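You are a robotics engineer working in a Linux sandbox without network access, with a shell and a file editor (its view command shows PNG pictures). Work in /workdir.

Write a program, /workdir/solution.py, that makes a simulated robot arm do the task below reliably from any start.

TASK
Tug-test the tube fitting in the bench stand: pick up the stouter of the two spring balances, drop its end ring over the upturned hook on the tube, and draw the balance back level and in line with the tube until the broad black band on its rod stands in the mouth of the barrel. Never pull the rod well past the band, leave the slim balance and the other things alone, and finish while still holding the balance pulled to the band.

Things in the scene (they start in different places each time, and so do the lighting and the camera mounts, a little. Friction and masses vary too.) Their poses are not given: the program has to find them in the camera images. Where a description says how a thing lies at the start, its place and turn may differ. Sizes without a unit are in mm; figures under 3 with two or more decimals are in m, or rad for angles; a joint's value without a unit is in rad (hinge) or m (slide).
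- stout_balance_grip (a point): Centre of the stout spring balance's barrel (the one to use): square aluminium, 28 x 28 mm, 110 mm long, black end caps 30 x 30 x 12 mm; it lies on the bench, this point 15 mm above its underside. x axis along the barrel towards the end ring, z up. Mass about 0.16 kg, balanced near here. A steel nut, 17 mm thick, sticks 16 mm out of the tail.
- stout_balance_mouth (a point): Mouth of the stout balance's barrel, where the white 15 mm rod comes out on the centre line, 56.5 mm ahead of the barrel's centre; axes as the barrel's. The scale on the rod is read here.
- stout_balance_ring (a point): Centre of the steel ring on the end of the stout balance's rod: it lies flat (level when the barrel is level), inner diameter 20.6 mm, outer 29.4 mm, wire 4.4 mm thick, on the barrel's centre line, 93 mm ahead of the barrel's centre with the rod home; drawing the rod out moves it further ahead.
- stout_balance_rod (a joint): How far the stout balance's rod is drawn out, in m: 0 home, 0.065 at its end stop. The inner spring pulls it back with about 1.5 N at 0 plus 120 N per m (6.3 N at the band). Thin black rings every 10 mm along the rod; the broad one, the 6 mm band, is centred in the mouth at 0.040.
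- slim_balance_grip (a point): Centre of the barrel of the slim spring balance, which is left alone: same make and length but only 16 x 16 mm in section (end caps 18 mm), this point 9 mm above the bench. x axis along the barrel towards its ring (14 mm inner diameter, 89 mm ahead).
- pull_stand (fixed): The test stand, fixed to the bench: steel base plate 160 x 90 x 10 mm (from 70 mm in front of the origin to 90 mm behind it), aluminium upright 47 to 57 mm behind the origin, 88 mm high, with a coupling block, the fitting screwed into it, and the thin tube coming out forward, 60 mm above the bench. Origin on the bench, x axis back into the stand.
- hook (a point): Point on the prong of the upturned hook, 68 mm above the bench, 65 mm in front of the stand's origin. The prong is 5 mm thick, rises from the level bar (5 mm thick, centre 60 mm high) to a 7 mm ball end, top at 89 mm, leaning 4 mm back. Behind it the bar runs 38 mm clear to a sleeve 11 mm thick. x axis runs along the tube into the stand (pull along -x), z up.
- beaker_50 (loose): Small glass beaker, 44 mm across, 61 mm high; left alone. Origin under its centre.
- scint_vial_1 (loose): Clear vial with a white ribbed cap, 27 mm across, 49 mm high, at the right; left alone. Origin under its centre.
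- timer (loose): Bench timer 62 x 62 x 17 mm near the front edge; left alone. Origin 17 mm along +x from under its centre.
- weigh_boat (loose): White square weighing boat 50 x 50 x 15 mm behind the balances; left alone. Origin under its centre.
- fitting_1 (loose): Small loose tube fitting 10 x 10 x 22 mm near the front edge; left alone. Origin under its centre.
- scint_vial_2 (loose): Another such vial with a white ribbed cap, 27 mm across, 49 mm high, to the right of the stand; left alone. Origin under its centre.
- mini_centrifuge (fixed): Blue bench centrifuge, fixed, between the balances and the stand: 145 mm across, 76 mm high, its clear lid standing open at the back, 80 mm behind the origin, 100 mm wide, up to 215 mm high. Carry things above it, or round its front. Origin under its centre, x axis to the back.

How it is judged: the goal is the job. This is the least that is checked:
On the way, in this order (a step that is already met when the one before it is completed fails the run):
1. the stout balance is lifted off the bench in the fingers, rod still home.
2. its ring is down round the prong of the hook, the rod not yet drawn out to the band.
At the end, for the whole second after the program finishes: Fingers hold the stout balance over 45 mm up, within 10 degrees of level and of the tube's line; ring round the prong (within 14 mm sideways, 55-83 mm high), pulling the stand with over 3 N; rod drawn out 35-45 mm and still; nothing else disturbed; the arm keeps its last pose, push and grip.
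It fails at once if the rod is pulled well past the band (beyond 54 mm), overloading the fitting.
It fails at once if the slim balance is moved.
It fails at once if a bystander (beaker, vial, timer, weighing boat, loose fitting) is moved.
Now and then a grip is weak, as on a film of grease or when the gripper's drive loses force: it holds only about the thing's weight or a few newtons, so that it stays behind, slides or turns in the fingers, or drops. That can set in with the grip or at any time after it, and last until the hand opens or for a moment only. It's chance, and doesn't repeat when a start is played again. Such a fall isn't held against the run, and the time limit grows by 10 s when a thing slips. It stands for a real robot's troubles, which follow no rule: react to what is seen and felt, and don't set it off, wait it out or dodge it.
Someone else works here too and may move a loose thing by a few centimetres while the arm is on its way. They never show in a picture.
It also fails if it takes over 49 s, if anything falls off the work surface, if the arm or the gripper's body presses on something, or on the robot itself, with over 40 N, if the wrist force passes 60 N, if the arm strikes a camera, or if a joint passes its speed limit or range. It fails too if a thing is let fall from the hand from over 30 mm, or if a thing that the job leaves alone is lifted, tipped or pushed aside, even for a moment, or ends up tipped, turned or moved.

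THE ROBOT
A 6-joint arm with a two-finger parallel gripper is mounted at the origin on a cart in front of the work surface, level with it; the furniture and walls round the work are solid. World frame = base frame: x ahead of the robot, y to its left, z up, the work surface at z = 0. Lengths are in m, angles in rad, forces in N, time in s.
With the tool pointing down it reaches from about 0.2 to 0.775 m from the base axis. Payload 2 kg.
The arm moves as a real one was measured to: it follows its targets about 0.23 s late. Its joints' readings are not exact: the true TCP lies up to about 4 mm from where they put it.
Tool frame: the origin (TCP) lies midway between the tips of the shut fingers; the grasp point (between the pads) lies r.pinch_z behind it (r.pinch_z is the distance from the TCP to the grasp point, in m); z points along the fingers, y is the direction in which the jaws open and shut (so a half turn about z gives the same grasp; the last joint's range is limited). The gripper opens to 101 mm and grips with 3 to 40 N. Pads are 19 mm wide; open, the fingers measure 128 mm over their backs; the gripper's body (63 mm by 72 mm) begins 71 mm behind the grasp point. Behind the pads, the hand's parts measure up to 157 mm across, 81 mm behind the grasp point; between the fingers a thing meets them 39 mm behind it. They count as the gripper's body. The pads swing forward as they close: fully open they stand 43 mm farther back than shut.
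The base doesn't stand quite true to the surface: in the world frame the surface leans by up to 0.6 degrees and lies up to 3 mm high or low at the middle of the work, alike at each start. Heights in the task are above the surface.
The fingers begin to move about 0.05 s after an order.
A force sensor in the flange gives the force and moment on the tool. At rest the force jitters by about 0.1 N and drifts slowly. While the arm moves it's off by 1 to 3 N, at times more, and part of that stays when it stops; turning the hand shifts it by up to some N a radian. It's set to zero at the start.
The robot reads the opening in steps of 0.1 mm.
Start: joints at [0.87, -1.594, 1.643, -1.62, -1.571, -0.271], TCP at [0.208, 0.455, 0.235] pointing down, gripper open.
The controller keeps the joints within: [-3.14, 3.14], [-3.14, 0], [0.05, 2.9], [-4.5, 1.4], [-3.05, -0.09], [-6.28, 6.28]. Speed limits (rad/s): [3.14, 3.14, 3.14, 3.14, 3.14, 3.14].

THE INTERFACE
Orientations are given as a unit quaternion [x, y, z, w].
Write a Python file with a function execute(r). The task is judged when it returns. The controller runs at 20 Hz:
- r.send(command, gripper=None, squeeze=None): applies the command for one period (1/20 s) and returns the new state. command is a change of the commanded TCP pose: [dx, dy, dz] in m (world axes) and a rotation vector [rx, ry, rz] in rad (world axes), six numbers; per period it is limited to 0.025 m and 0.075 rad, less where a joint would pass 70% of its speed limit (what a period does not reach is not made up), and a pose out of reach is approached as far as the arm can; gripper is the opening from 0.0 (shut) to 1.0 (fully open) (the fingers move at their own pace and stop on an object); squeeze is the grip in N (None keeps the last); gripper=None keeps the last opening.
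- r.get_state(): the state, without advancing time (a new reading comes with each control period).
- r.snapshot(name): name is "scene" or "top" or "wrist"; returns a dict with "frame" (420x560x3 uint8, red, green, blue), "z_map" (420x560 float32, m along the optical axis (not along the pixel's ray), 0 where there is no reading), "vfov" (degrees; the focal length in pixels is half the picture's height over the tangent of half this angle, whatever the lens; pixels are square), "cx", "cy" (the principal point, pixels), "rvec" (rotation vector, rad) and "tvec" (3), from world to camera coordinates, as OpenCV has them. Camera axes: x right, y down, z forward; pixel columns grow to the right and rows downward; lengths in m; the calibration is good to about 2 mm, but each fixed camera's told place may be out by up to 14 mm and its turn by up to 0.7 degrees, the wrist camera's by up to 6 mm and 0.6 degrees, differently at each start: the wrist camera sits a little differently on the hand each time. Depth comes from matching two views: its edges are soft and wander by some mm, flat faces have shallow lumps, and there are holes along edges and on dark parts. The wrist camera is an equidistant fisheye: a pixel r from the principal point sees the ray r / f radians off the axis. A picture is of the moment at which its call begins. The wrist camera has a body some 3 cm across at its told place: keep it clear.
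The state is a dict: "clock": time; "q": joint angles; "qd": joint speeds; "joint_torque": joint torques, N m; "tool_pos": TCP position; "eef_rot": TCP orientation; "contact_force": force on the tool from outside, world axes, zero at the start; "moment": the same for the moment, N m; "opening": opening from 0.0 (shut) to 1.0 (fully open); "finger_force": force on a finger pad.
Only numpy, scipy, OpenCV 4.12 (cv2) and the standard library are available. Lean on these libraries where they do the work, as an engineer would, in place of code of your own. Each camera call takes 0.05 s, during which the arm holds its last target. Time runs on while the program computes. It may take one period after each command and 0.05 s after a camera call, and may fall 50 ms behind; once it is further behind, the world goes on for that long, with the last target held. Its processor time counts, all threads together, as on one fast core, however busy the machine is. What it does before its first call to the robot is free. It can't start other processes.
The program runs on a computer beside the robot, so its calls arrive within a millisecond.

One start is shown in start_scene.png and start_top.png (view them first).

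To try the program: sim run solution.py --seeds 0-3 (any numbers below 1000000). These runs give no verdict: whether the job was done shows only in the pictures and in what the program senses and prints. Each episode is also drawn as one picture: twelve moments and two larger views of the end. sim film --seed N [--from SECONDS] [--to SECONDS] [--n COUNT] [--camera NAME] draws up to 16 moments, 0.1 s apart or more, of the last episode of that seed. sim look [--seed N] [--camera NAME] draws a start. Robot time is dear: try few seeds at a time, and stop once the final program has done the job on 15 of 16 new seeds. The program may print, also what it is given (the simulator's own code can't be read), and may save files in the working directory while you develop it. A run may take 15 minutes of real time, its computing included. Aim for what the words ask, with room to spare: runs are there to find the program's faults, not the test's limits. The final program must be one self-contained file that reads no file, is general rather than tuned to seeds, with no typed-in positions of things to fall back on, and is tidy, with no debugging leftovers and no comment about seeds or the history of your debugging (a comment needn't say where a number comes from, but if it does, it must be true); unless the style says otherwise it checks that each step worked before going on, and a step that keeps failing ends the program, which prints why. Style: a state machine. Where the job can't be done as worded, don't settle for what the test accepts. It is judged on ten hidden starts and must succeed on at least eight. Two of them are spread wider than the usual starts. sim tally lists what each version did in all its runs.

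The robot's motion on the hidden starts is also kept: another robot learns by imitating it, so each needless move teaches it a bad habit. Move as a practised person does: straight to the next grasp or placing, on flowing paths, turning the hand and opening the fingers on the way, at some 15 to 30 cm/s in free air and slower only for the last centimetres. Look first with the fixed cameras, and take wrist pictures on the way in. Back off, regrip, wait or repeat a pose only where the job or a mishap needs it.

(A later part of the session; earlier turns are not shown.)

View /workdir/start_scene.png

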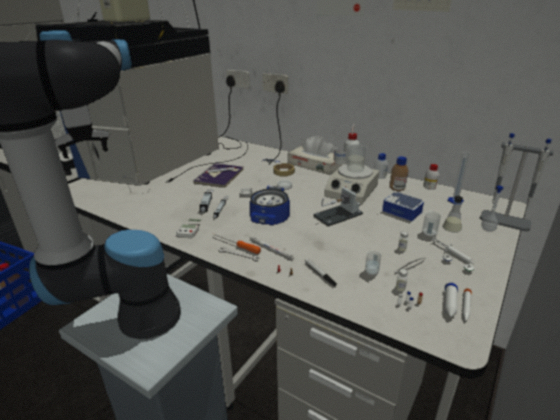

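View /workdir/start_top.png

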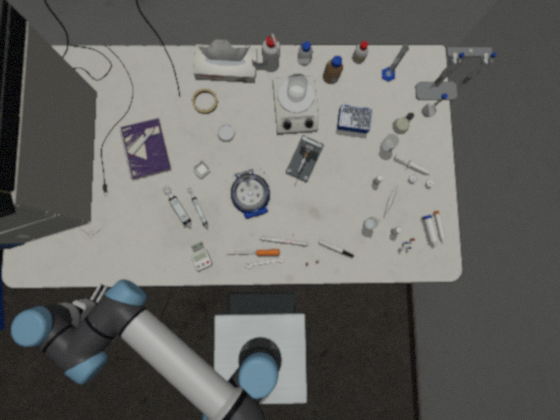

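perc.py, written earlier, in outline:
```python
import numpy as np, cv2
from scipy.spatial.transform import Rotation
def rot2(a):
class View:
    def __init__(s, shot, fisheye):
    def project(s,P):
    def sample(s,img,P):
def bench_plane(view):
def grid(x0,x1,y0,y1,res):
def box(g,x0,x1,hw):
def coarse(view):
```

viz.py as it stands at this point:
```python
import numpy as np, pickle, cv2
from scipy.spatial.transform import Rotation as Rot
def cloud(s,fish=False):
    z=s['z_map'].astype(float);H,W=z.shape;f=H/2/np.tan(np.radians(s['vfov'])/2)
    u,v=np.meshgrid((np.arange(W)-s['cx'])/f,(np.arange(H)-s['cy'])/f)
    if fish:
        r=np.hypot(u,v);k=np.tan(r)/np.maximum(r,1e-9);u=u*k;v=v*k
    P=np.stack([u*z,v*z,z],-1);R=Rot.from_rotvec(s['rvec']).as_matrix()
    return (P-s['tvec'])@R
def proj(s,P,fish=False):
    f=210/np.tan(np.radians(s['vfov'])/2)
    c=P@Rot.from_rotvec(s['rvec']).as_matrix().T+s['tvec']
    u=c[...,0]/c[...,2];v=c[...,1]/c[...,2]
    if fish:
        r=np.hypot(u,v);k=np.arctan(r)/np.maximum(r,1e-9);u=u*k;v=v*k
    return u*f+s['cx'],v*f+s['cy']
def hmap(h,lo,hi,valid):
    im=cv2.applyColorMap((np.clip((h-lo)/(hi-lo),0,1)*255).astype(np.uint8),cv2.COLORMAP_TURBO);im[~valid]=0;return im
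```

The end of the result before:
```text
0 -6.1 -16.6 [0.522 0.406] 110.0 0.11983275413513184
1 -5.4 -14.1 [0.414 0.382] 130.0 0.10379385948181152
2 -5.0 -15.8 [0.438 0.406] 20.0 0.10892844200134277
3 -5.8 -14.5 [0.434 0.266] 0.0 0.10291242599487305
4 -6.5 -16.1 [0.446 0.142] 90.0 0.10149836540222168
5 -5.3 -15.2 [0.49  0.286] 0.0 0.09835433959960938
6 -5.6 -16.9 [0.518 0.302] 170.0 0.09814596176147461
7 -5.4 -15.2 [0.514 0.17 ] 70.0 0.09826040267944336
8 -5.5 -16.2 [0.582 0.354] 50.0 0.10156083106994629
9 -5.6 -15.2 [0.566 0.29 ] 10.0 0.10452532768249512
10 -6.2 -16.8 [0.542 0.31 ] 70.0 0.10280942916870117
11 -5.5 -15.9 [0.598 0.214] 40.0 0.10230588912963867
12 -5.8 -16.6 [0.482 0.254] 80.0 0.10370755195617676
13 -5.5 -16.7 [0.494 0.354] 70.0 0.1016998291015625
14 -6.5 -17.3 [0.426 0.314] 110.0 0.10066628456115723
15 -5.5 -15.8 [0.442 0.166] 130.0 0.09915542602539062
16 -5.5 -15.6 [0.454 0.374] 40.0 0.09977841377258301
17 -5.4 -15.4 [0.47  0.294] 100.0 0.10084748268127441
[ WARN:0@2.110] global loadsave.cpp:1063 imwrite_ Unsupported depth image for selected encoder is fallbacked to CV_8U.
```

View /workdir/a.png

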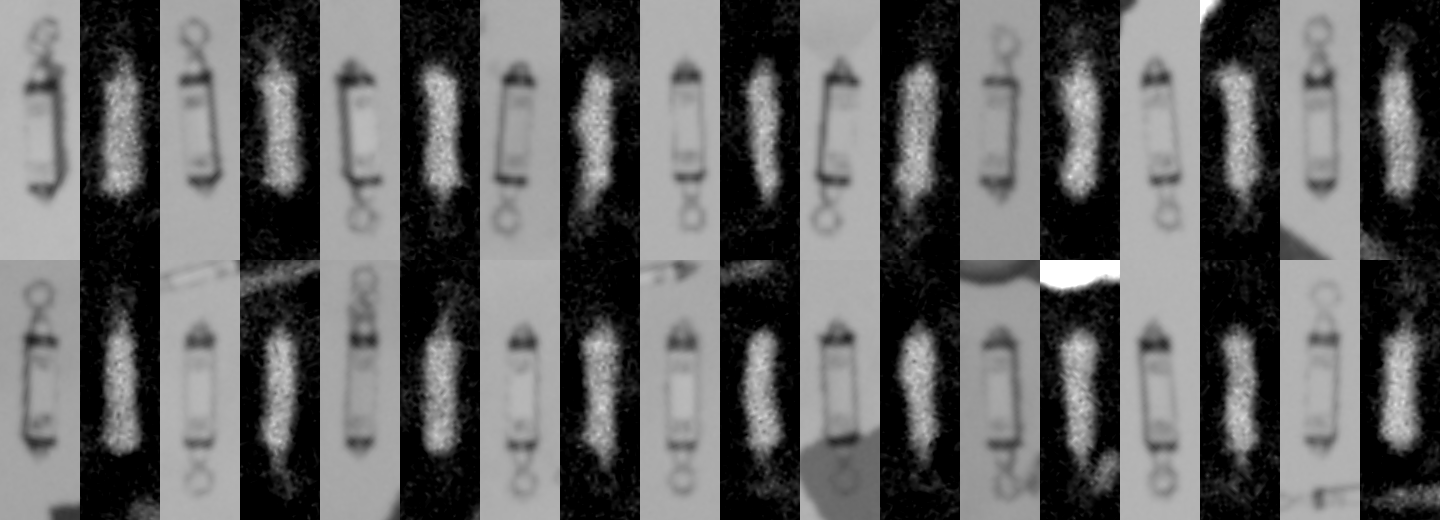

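```bash
cd /workdir; cat >> perc.py <<'E'
def line(x0,y0,x1,y1,z,n):
    return np.c_[np.linspace(x0,x1,n),np.linspace(y0,y1,n),np.full(n,z)]
def circle(x,r,z,n=16):
    a=np.arange(n)*2*np.pi/n; return np.c_[x+r*np.cos(a),r*np.sin(a),np.full(n,z)]
def search(view,img,pts,w,pose,z,spans,steps):
    ax=[p+np.arange(-s,s+1e-9,d) for p,s,d in zip(pose,spans,steps)]
    T=np.stack(np.meshgrid(ax[0],ax[1],[z],indexing='ij'),-1).reshape(-1,1,3);best=(-1e9,None)
    for a in ax[2]:
        P=T+np.c_[pts[:,:2]@rot2(a).T,pts[:,2]]
        sc=np.nan_to_num(view.sample(img,P)@w,nan=-1e3);j=sc.argmax()
        if sc[j]>best[0]:best=(sc[j],np.array([*T[j,0,:2],a]))
    return best
def model(*parts):
    return np.vstack([p for p,w in parts]),np.concatenate([np.full(len(p),w/len(p)) for p,w in parts])
def top_fit(v):
    s,s2,p,a,at,H=coarse(v);k=bench_plane(v);L=np.log(v.grey+5)
    caps=np.vstack([line(x,-.011,x,.011,.03,5) for x in(-.05,.05)])
    body=np.vstack([line(x,-.008,x,.008,.03,5) for x in(-.036,.036)])
    M=model((caps,-1),(body,1),(circle(.093,.0125,.015),-2),(circle(.093,.003,.015),1),(circle(.093,.02,.015)[[0,1,2,3,4,5,11,12,13,14,15]],1))
    z=p@k[:2]+k[2]
    r=[search(v,L,*M,[*p,a+f],z,(.012,.012,.2),(.002,.002,.04)) for f in(0,np.pi)]
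    bal=max(r,key=lambda b:b[0])[1]
    # centrifuge
    res=.004;G=grid(.27,.87,-.55,.65,res);hm=at(H,.07)
    g=grid(-.1,.1001,-.1,.1001,res);d=np.linalg.norm(g,axis=-1)
    i=d<.068;o=(d>.08)&(d<.1)
    sc=cv2.filter2D(((hm>.045)&(hm<.09)).astype('f4'),-1,(i/i.sum()).astype('f4'))-cv2.filter2D((hm>.03).astype('f4'),-1,(o/o.sum()).astype('f4'))
    cen=G[np.unravel_index(sc.argmax(),sc.shape)];cs=sc.max()
    Lm=at(L,.01);dark=np.clip((np.median(Lm)-Lm)/.5,0,1);hm=np.clip(at(H,.08),0,.08)/.08
    g=grid(-.12,.1201,-.12,.1201,res);best=[]
    for a in np.radians(np.arange(-90,91,10)):
        l=g@rot2(a);i=box(l,-.07,.09,.045);o=box(l,-.085,.105,.06)&~i;u=box(l,.04,.057,.03);f=box(l,-.07,.02,.045)&~box(l,-1,1,.015)
        sc=cv2.filter2D(dark,-1,(i/i.sum()-o/o.sum()).astype('f4'))+cv2.filter2D(hm,-1,(u/u.sum()-f/f.sum()-o/o.sum()).astype('f4'))
        j=np.unravel_index(sc.argmax(),sc.shape);best.append((sc[j],G[j],a))
    ss,p,a=max(best,key=lambda b:b[0])
    s2=max([b[0] for b in best if np.linalg.norm(b[1]-p)>.06],default=-1)
    def rim(m): return np.vstack([line(-.065,-.045-m,.03,-.045-m,.01,12),line(-.065,.045+m,.03,.045+m,.01,12),line(-.07-m,-.04,-.07-m,.04,.01,12),line(.09+m,-.04,.09+m,.04,.01,6)])
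    st=search(v,L,*model((rim(-.003),-1),(rim(.003),1)),[*p,a],p@k[:2]+k[2],(.01,.01,.16),(.002,.002,.02))
    return bal,st[1],cen,(r[0][0],r[1][0],cs,ss,s2,st[0])
E
cat > v2.py <<'E'
from perc import *
import pickle,time
rows=[];r2=[]
for k in range(18):
    d=pickle.load(open(f'data/start{k}.pkl','rb'));t=time.time();v=View(d['top'],False)
    b,s,c,q=top_fit(v);print(k,b.round(3),s.round(3),c,np.round(q,2),round(time.time()-t,2))
E
python3 v2.py
cat perc.py > ex1.py; cat >> ex1.py <<'E'
import pickle
def execute(r):
    st=r.get_state();cmd=np.r_[st['tool_pos'],1.141];log=[];tr=[]
    R0=Rotation.from_quat(st['eef_rot']).as_matrix();cmd[3]=np.arctan2(R0[1,0],R0[0,0])
    top=r.snapshot('top');b,s,c,q=top_fit(View(top,False));print(b,s,r.get_state()['clock'])
    def go(p,T,g=None,settle=8):
        a=cmd.copy();p=np.array(p,float);p[3]=a[3]+(p[3]-a[3]+np.pi)%(2*np.pi)-np.pi;n=int(T*20)
        for i in range(1,n+1+settle):
            u=min(i/n,1);x=a+(p-a)*(3*u*u-2*u**3);d=x-cmd;cmd[:]=x
            st=r.send([*d[:3],0,0,d[3]],gripper=g,squeeze=40);tr.append((cmd.copy(),st))
    def snap(n):
        st=r.get_state();log.append((n,r.snapshot('wrist'),st));print(n,st['clock'],st['tool_pos']-cmd[:3],st['opening'],st['finger_force'],st['contact_force'])
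    snap('start')
    go([*b[:2],.15,b[2]],2.5,.6);snap('hi')
    go([*b[:2],.07,b[2]],.8);snap('lo')
    u=np.array([np.cos(s[2]),np.sin(s[2])])
    go([*b[:2],.012,b[2]],.8);snap('at')
    go(cmd,.5,0);snap('grip')
    go([*b[:2],.12,b[2]],1);snap('lift')
    go([.45,.05,.13,s[2]],2.5);snap('mid')
    go([*(s[:2]-u*.21),.12,s[2]],1.2);snap('pre')
    go([*(s[:2]-u*.158),.11,s[2]],.8);snap('over')
    pickle.dump((log,tr,b,s,top),open('/workdir/data/ex_%d.pkl'%int(b[1]*1000),'wb'))
E
sim run ex1.py --seeds 1,3; ls data pics
```

```text
0 [0.516 0.408 5.101] [ 0.574 -0.194 -0.624] [0.586 0.03 ] [0.75 0.88 0.77 1.49 1.07 0.43] 0.26
1 [0.416 0.38  5.491] [ 0.566 -0.224 -0.349] [0.574 0.018] [0.75 1.11 0.83 1.53 0.93 0.39] 0.24
2 [0.438 0.402 0.429] [ 0.658 -0.252 -0.638] [ 0.866 -0.142] [1.11 0.86 0.77 1.58 1.   0.4 ] 0.24
3 [ 0.434  0.26  -0.08 ] [ 0.656 -0.196 -0.175] [0.566 0.046] [1.03 0.78 0.77 1.55 0.98 0.4 ] 0.24
4 [0.438 0.136 1.611] [ 0.632 -0.21  -0.524] [0.578 0.03 ] [0.91 0.63 0.79 1.57 1.34 0.39] 0.25
5 [ 0.488  0.28  -0.08 ] [ 0.678 -0.158 -0.598] [0.566 0.03 ] [1.11 0.81 0.82 1.51 0.91 0.4 ] 0.24
6 [0.514 0.302 6.069] [ 0.628 -0.176 -0.444] [ 0.866 -0.146] [0.54 0.75 0.8  1.56 0.94 0.31] 0.24
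7 [0.512 0.168 1.302] [ 0.648 -0.168 -0.255] [0.574 0.022] [0.87 0.66 0.81 1.48 1.1  0.39] 0.24
8 [0.582 0.352 4.014] [ 0.696 -0.216 -0.255] [0.586 0.034] [0.67 0.91 0.79 1.46 1.   0.41] 0.23
9 [0.566 0.29  3.316] [ 0.62  -0.228 -0.524] [0.578 0.03 ] [0.75 1.11 0.82 1.56 1.01 0.45] 0.24
10 [0.542 0.31  1.222] [ 0.632 -0.308 -0.584] [0.57  0.034] [0.74 0.55 0.78 1.54 0.94 0.36] 0.25
11 [0.594 0.216 3.76 ] [ 0.58  -0.332 -0.644] [0.558 0.026] [0.72 0.75 0.79 1.39 1.05 0.39] 0.24
12 [0.48  0.256 1.396] [ 0.624 -0.224 -0.564] [0.574 0.038] [0.89 0.67 0.79 1.54 1.04 0.38] 0.24
13 [0.492 0.354 1.222] [ 0.722 -0.17  -0.544] [0.586 0.038] [0.75 0.46 0.81 1.36 1.06 0.32] 0.24
14 [0.426 0.312 1.96 ] [ 0.672 -0.16  -0.215] [0.574 0.042] [ 1.2   1.01  0.83  1.56 -1.    0.44] 0.24
15 [0.438 0.168 2.309] [ 0.66  -0.134 -0.464] [0.562 0.038] [0.85 0.47 0.79 1.51 0.93 0.37] 0.23
16 [0.458 0.372 0.778] [ 0.582 -0.184 -0.484] [0.566 0.018] [1.04 0.74 0.81 1.56 1.   0.41] 0.24
17 [0.468 0.292 4.847] [ 0.668 -0.252 -0.604] [0.574 0.034] [0.53 0.61 0.8  1.48 0.96 0.29] 0.24
seed 1: ran (15.33 s, 0.23 s of it while the program computed)
  peaks (forces smoothed over 0.04 s; joint_speed as a share of its limit): {'wrist_N': 9.68, 'joint_speed': 0.17}
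  printed:
    [ 0.434  0.26  -0.08 ] [ 0.656      -0.196      -0.17453293] 0.2833
    start 0.2833 [0. 0. 0.] 1.0003174603174603 0.0 [ 0.13177535 -0.06744742  0.05219256]
    hi 3.2333 [-2.66711115e-04  2.24465046e-04  8.92483967e-05] 0.599375 0.0 [-3.69923313  0.39471389 -0.13966295]
    lo 4.4833 [-4.27068623e-06 -2.03231842e-06  6.92763298e-04] 0.599375 0.0 [-4.08274469  0.01906658  0.27316975]
    at 5.7333 [-1.32780306e-05 -4.54147325e-06  5.01030726e-04] 0.599375 0.0 [-4.08721172  0.21936066  0.39888167]
    grip 6.6833 [3.71002387e-04 9.61255197e-05 4.57730883e-04] 0.2650297619047619 34.69975567459187 [-5.57771987 -0.55112884  7.39234002]
    lift 8.1333 [-5.61345211e-05 -1.23255662e-05 -7.91634484e-04] 0.2650297619047619 35.503851949688396 [-3.65308319  0.18300918 -1.5945911 ]
    mid 11.0833 [-0.00012183  0.00026848 -0.00013122] 0.2650297619047619 35.49235806676734 [-4.23838339  0.7636932  -1.01983104]
    pre 12.7333 [-5.91403763e-05  1.00997890e-03 -9.62581773e-05] 0.2650297619047619 35.506298071923084 [-4.34844724  0.30868032 -0.84351162]
    over 13.9833 [-5.74736726e-04  1.38935115e-04 -5.87947840e-05] 0.2650297619047619 35.5087164179713 [-4.37306927  0.58399394 -1.28232205]
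seed 3: stopped at 5.88 s: the force at the wrist passed 60 N (5.88 s, 0.23 s of it while the program computed)
  peaks (forces smoothed over 0.04 s; joint_speed as a share of its limit): {'wrist_N': 62.59, 'joint_speed': 0.29}; upsets: ['stout_balance was moved 25 mm at 1.1 s']
  printed:
    [0.416      0.38       5.49052068] [ 0.566      -0.224      -0.34906585] 0.275
    start 0.275 [0. 0. 0.] 1.0003174603174603 0.0 [-0.20829124 -0.01515063 -0.05454882]
    hi 3.225 [-2.46533068e-04  8.22770506e-05  9.23431527e-05] 0.599375 0.0 [-0.29418174 -2.03886194  0.01502707]
    lo 4.475 [-1.31751968e-05 -7.17913207e-06  6.83162198e-04] 0.599375 0.0 [-0.60395668 -1.55675454  0.28842201]
    at 5.725 [0.00355239 0.00308487 0.00505341] 0.604811507936508 22.758257634413894 [-0.0516595   5.28987796 45.5540582 ]
seed 1 drawn, picture: /workdir/pics/film_20_1.png
seed 3 drawn, picture: /workdir/pics/film_20_3.png
2 run
data:
ex_260.pkl
start0.pkl
start1.pkl
start10.pkl
start11.pkl
start12.pkl
start13.pkl
start14.pkl
start15.pkl
start16.pkl
start17.pkl
start2.pkl
start3.pkl
start4.pkl
start5.pkl
start6.pkl
start7.pkl
start8.pkl
start9.pkl

pics:
film_20_1.png
film_20_3.png
```

```bash
cd /workdir; cat > v3.py <<'E'
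from viz import *
log,tr,b,s,top=pickle.load(open('data/ex_260.pkl','rb'))
ims=[];hs=[]
for n,w,st in log[1:]:
    ims.append(w['frame'][...,::-1]);hs.append(hmap(cloud(w,True)[...,2],-.01,.13,w['z_map']>0))
cv2.imwrite('a.png',np.vstack([np.hstack(ims[i:i+2]+hs[i:i+1]) for i in (0,2,4,6)]))
cv2.imwrite('b.png',np.vstack([np.hstack([cv2.resize(x[i][:300,180:480],None,fx=2.5,fy=2.5,interpolation=cv2.INTER_CUBIC) for x in(ims,hs)]) for i in(6,7)]))
E
python3 v3.py
```

View /workdir/a.png

View /workdir/b.png

View /workdir/pics/film_20_1.png

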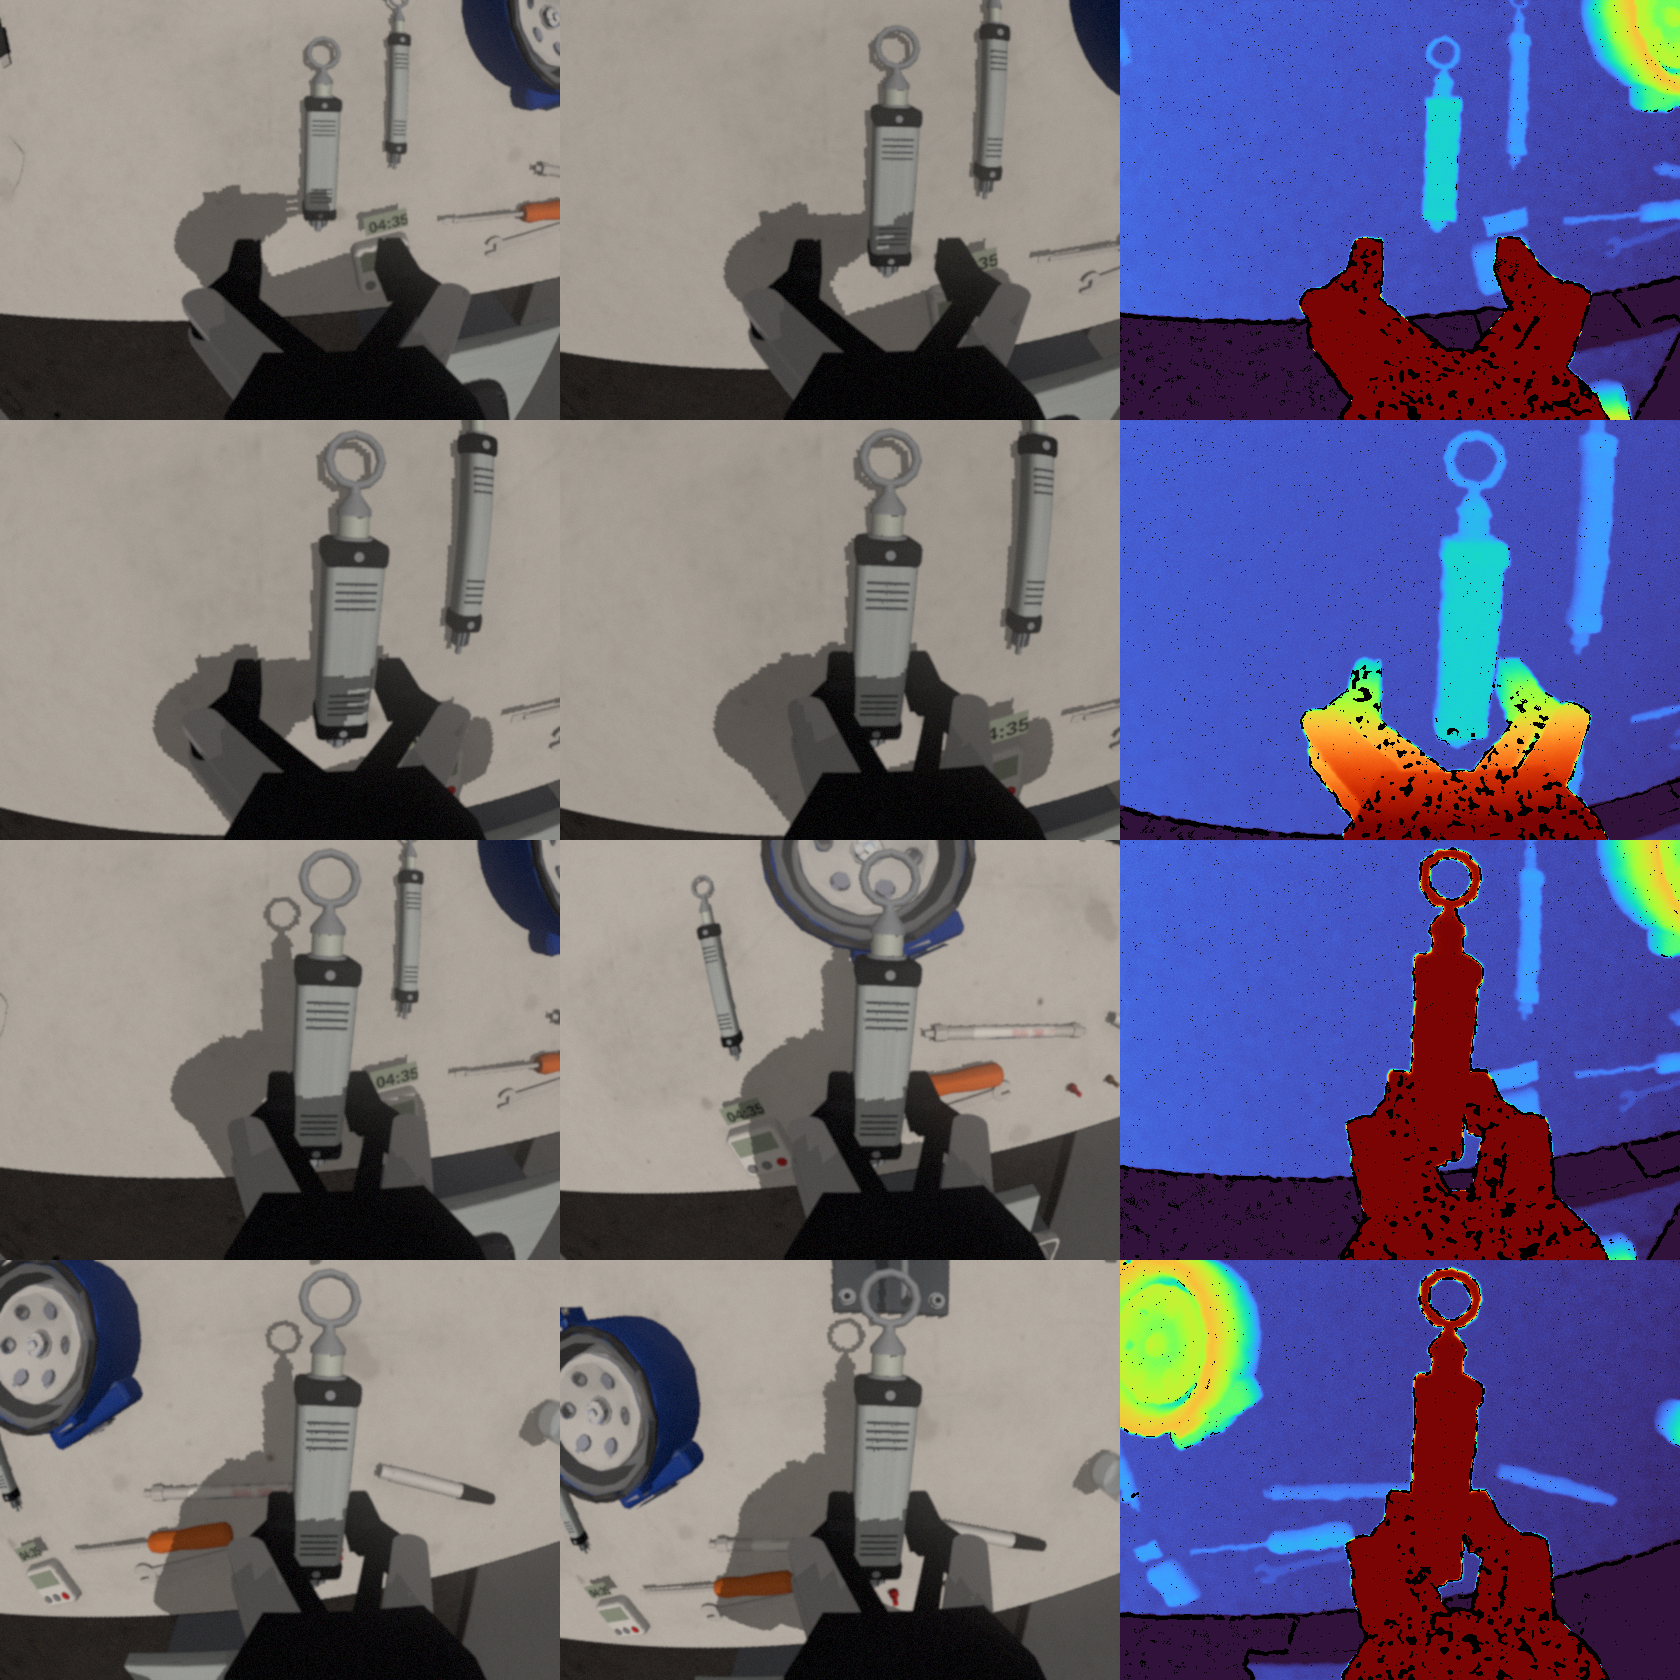

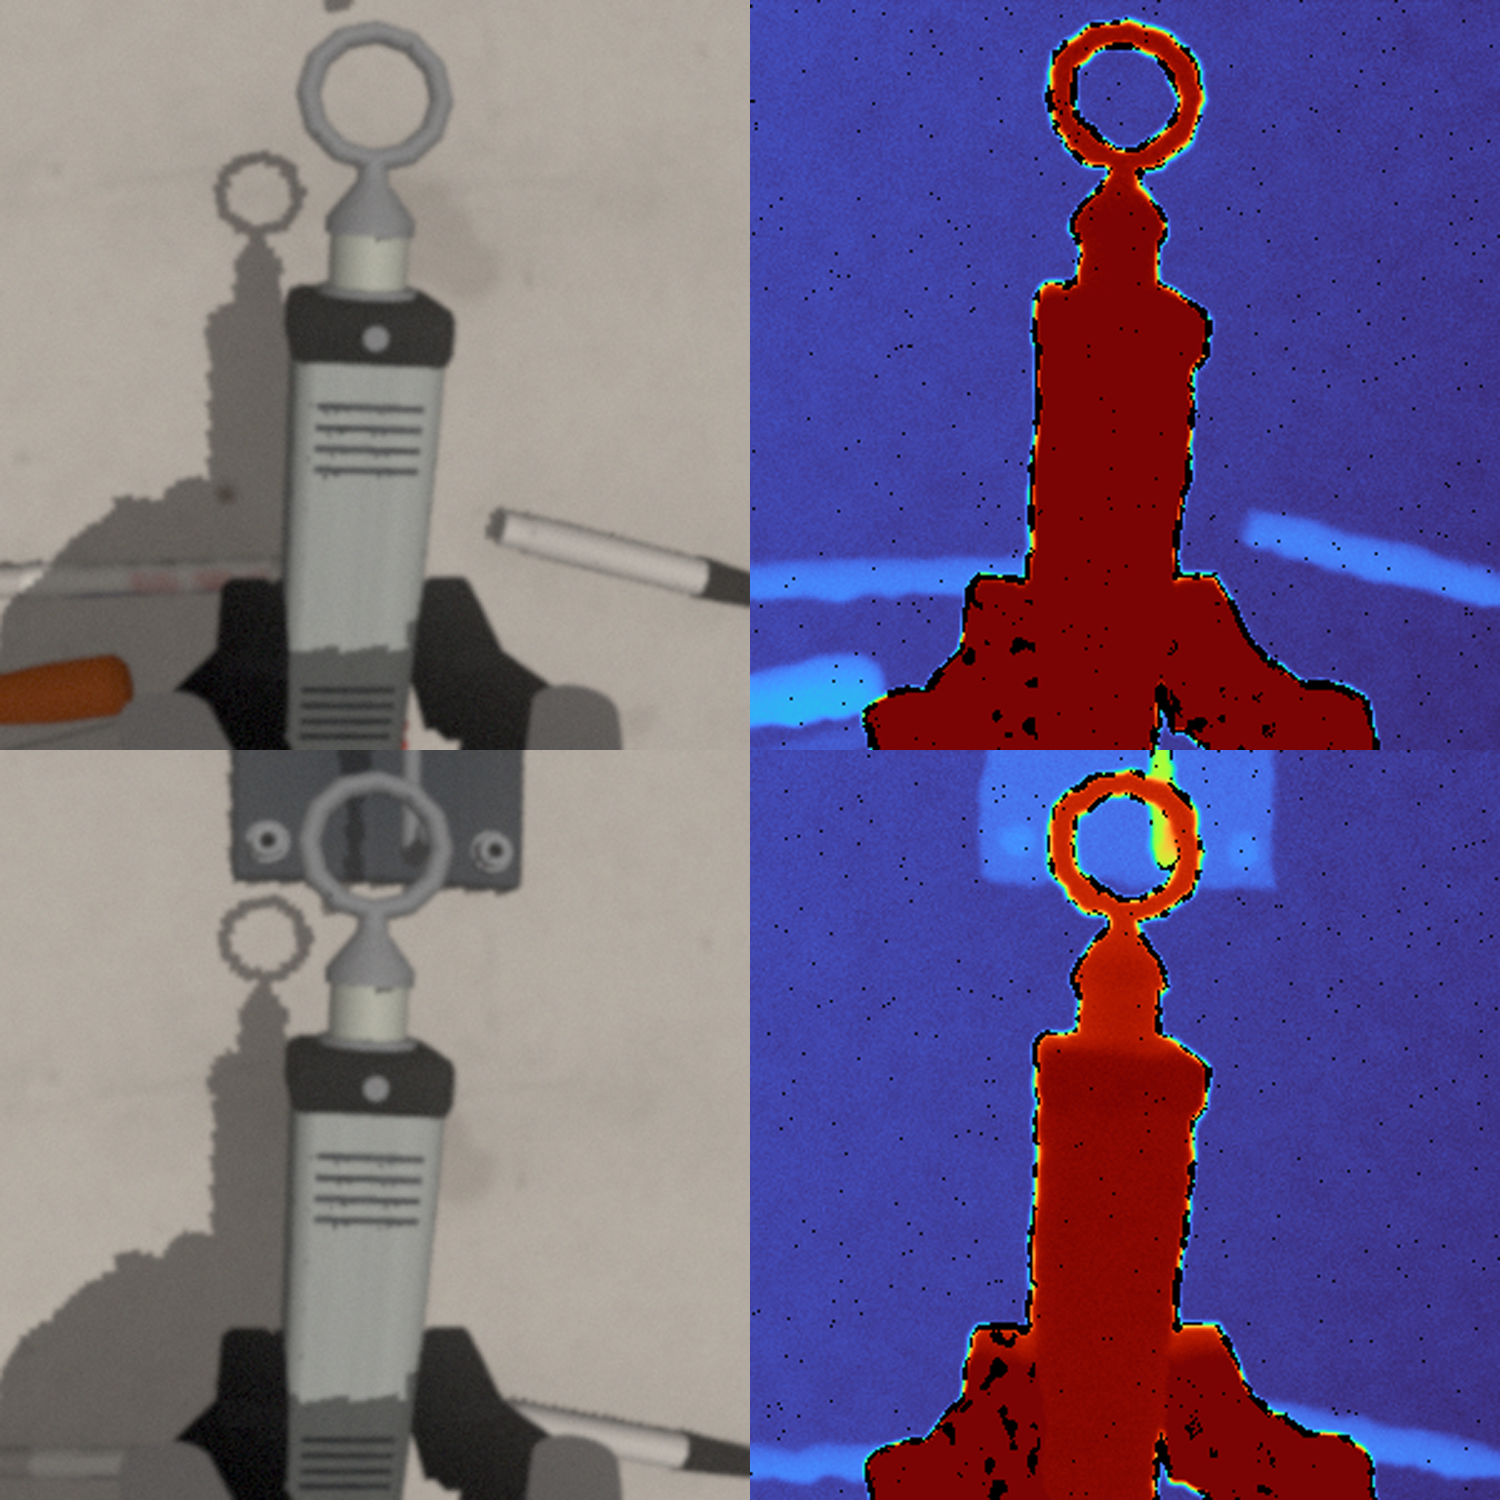

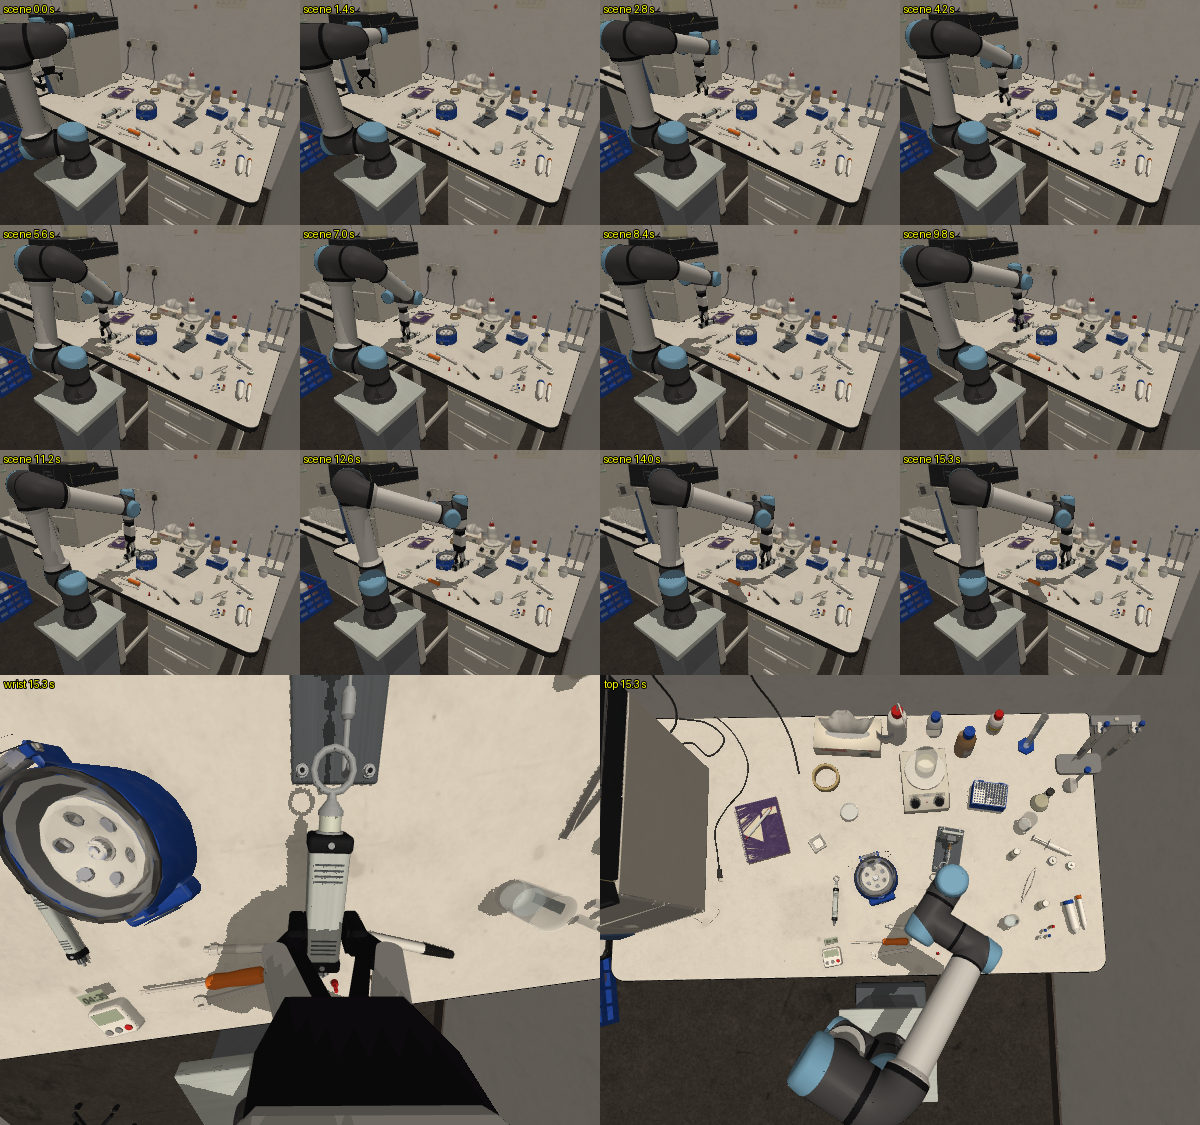

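```bash
cd /workdir; cat > v4.py <<'E'
from perc import *
import pickle
print(np.__version__)
ims=[]
for k in range(18):
    d=pickle.load(open(f'data/start{k}.pkl','rb'));v=View(d['wrist'],True);st=d['state']
    R=Rotation.from_quat(st['eef_rot']).as_matrix();p=((v.xyz-st['tool_pos'])@R).reshape(-1,3)*1e3
    p=p[(abs(p[:,0])<25)&(abs(p[:,1])<80)&(p[:,2]>-85)&(p[:,2]<-25)]
    o=[]
    im=np.zeros((240,400),'u1')
    for sg in(-1,1):
        q=p[(p[:,1]*sg>35)&(p[:,2]>-68)&(p[:,2]<-52)]
        x=np.percentile(q[:,0],75);f=q[abs(q[:,0]-x)<2.5]
        w=p[(p[:,1]*sg>35)&(abs(p[:,0]-x)<2.5)]
        o+=[x,np.mean(np.percentile(f[:,1],[5,95])),np.percentile(w[:,2],98)]
    im[((p[:,2]+85)*4).astype(int),((p[:,1]+80)*2.5).astype(int)]=np.clip(p[:,0]*8+120,0,255)
    im2=np.zeros((240,200),'u1');im2[((p[:,2]+85)*4).astype(int),((p[:,0]+25)*4).astype(int)]=255
    ims.append(np.hstack([im,im2]))
    print(k,np.round(o,1),round((o[1]+o[4])/2,1))
cv2.imwrite('a.png',np.vstack([np.hstack(ims[i:i+2]) for i in(0,2,4)]))
log,tr,b,s,top=pickle.load(open('data/ex_260.pkl','rb'))
for c,st in tr[58:135:2]:print(round(st['clock'],2),round(c[2]*1e3,1),round(st['tool_pos'][2]*1e3,1),round(st['opening']*101,1),round(st['finger_force'],1),st['contact_force'].round(1),st['moment'].round(2))
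for n,w,st in log[1:]:
    v=View(w,True);print(n,bench_plane(v))
E
python3 v4.py
```

View /workdir/a.png

```text
2.3.5
0 [  8.1 -55.6 -47.4   7.3  56.  -46.3] 0.2
1 [ 13.  -56.2 -50.8  12.6  55.7 -48.8] -0.3
2 [  9.4 -54.3 -49.8   9.4  56.6 -48. ] 1.2
3 [  9.7 -60.4 -48.5   9.7  51.2 -47.8] -4.6
4 [ 16.2 -54.9 -45.   15.2  56.5 -43.2] 0.8
5 [ 12.8 -56.2 -43.1  12.8  55.  -42.4] -0.6
6 [ 12.6 -54.7 -51.6  12.5  57.1 -51.9] 1.2
7 [ 11.1 -58.3 -49.   10.3  52.7 -49.2] -2.8
8 [ 12.2 -54.1 -48.4  11.9  57.5 -48.5] 1.7
9 [ 12.3 -58.4 -49.9  12.4  53.2 -48.9] -2.6
10 [  8.4 -60.  -46.5   8.2  51.1 -44. ] -4.5
11 [  7.6 -54.8 -46.3   7.4  56.4 -46.3] 0.8
12 [ 14.5 -56.9 -51.2  13.9  54.8 -49.5] -1.0
13 [ 12.6 -53.8 -50.2  12.1  58.  -49.9] 2.1
14 [ 10.1 -55.  -49.2   9.4  56.7 -48.5] 0.8
15 [ 16.3 -57.3 -51.4  15.6  54.4 -50.1] -1.5
16 [  9.5 -57.3 -51.2   9.   54.3 -50.9] -1.5
17 [ 13.2 -62.1 -51.3  12.8  50.1 -49.9] -6.0
3.33 149.1 150.0 60.5 0.0 [-4.1  0.3 -0. ] [-0.01  0.01 -0.04]
3.43 142.6 149.7 60.5 0.0 [-4.1  0.3  0.6] [-0.01  0.02 -0.01]
3.53 131.4 147.1 60.5 0.0 [-5.1  0.3  0.3] [ 0.01  0.03 -0.02]
3.63 117.5 140.9 60.5 0.0 [-3.4 -0.  -0.4] [-0.    0.01 -0.03]
3.73 102.5 131.1 60.5 0.0 [-3.6  0.4  0.1] [ 0.    0.01 -0.02]
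3.83 88.6 118.7 60.5 0.0 [-4.   0.2 -0.1] [-0.    0.01 -0.01]
3.93 77.4 105.2 60.5 0.0 [-5.4  0.2 -1.8] [ 0.01  0.01 -0.02]
4.03 70.9 92.4 60.5 0.0 [-4.1  1.  -0.6] [-0.    0.02 -0.02]
4.13 70.0 82.0 60.5 0.0 [-3.6  0.2 -0.1] [ 0.01  0.01 -0.02]
4.23 70.0 75.7 60.5 0.0 [-3.5 -0.6 -0.4] [ 0.    0.02 -0.02]
4.33 70.0 72.5 60.5 0.0 [-4.   0.   0.4] [-0.01  0.02 -0.02]
4.43 70.0 71.1 60.5 0.0 [-4.  -0.1  0.3] [ 0.    0.01 -0.01]
4.58 69.3 70.3 60.5 0.0 [-3.9 -0.   0.4] [-0.01  0.01 -0.03]
4.68 64.6 69.9 60.5 0.0 [-3.7  0.1  0.2] [-0.    0.02 -0.02]
4.78 56.5 68.0 60.5 0.0 [-3.8 -0.1  0.4] [-0.    0.02 -0.01]
4.88 46.4 63.4 60.5 0.0 [-3.7 -0.4  0.7] [-0.    0.01 -0.02]
4.98 35.6 56.3 60.5 0.0 [-4.6 -1.1  1.5] [-0.02  0.01 -0.03]
5.08 25.5 47.3 60.5 0.0 [-4.6  0.8  0.4] [-0.01  0.02 -0.03]
5.18 17.4 37.5 60.5 0.0 [-3.8  0.1  1.2] [ 0.    0.02 -0.02]
5.28 12.7 28.3 60.5 0.0 [-4.3 -0.5 -0.6] [-0.    0.02 -0.02]
5.38 12.0 20.7 60.5 0.0 [-4.2 -0.5 -0.6] [ 0.    0.01 -0.01]
5.48 12.0 16.2 60.5 0.0 [-3.9  0.3 -0. ] [ 0.   -0.   -0.01]
5.58 12.0 13.8 60.5 0.0 [-3.8  0.2  0.3] [-0.01  0.01 -0.02]
5.68 12.0 12.8 60.5 0.0 [-4.   0.1  0.1] [ 0.    0.02 -0.02]
5.83 12.0 12.2 60.5 0.0 [-4.  -0.2  0.5] [-0.    0.02 -0.03]
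5.93 12.0 12.1 49.3 0.3 [-4.  -0.7  0.6] [-0.21  0.02 -0.03]
6.03 12.0 12.1 36.5 0.3 [-4.3 -0.9  1. ] [-0.22  0.02 -0.02]
6.13 12.0 12.5 26.8 34.6 [-4.8  0.   7. ] [-0.1   0.39 -0.07]
6.23 12.0 12.5 26.8 34.7 [-5.3 -0.4  7.3] [-0.16  0.43 -0.08]
6.33 12.0 12.5 26.8 34.7 [-5.7 -0.1  7.6] [-0.16  0.43 -0.08]
6.43 12.0 12.5 26.8 34.7 [-5.2 -0.1  7.8] [-0.14  0.44 -0.08]
6.53 12.0 12.5 26.8 34.7 [-5.7 -0.4  7.5] [-0.15  0.44 -0.09]
6.63 12.0 12.5 26.8 34.7 [-5.5 -0.3  7.5] [-0.15  0.44 -0.09]
6.78 12.8 12.5 26.8 34.7 [-5.5 -0.6  7.6] [-0.15  0.43 -0.09]
6.88 18.6 12.6 26.8 35.4 [-3.8  0.4 -1. ] [ 0.03 -0.04 -0.02]
6.98 28.9 14.4 26.8 35.5 [-4.  -0.1 -2.1] [ 0.01  0.06 -0.03]
7.08 42.4 20.0 26.8 35.5 [-4.1  0.1 -1.7] [ 0.01  0.06 -0.03]
7.18 57.9 29.2 26.8 35.5 [-4.9  0.4 -3.1] [ 0.01  0.05 -0.03]
7.28 74.1 41.4 26.8 35.5 [-3.6 -1.6 -2.6] [ 0.01  0.06 -0.02]
hi [ 0.00529036  0.01309817 -0.00357512]
lo [ 0.0052318   0.01347991 -0.00364267]
at [ 0.00553178  0.01337862 -0.00382667]
grip [ 0.00552837  0.01353655 -0.00394339]
lift [ 0.0051517   0.01338882 -0.00358119]
mid [ 0.00573416  0.01230766 -0.00254497]
pre [ 0.00509191  0.01141188 -0.00171865]
over [ 0.00537907  0.0116244  -0.00202678]
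```

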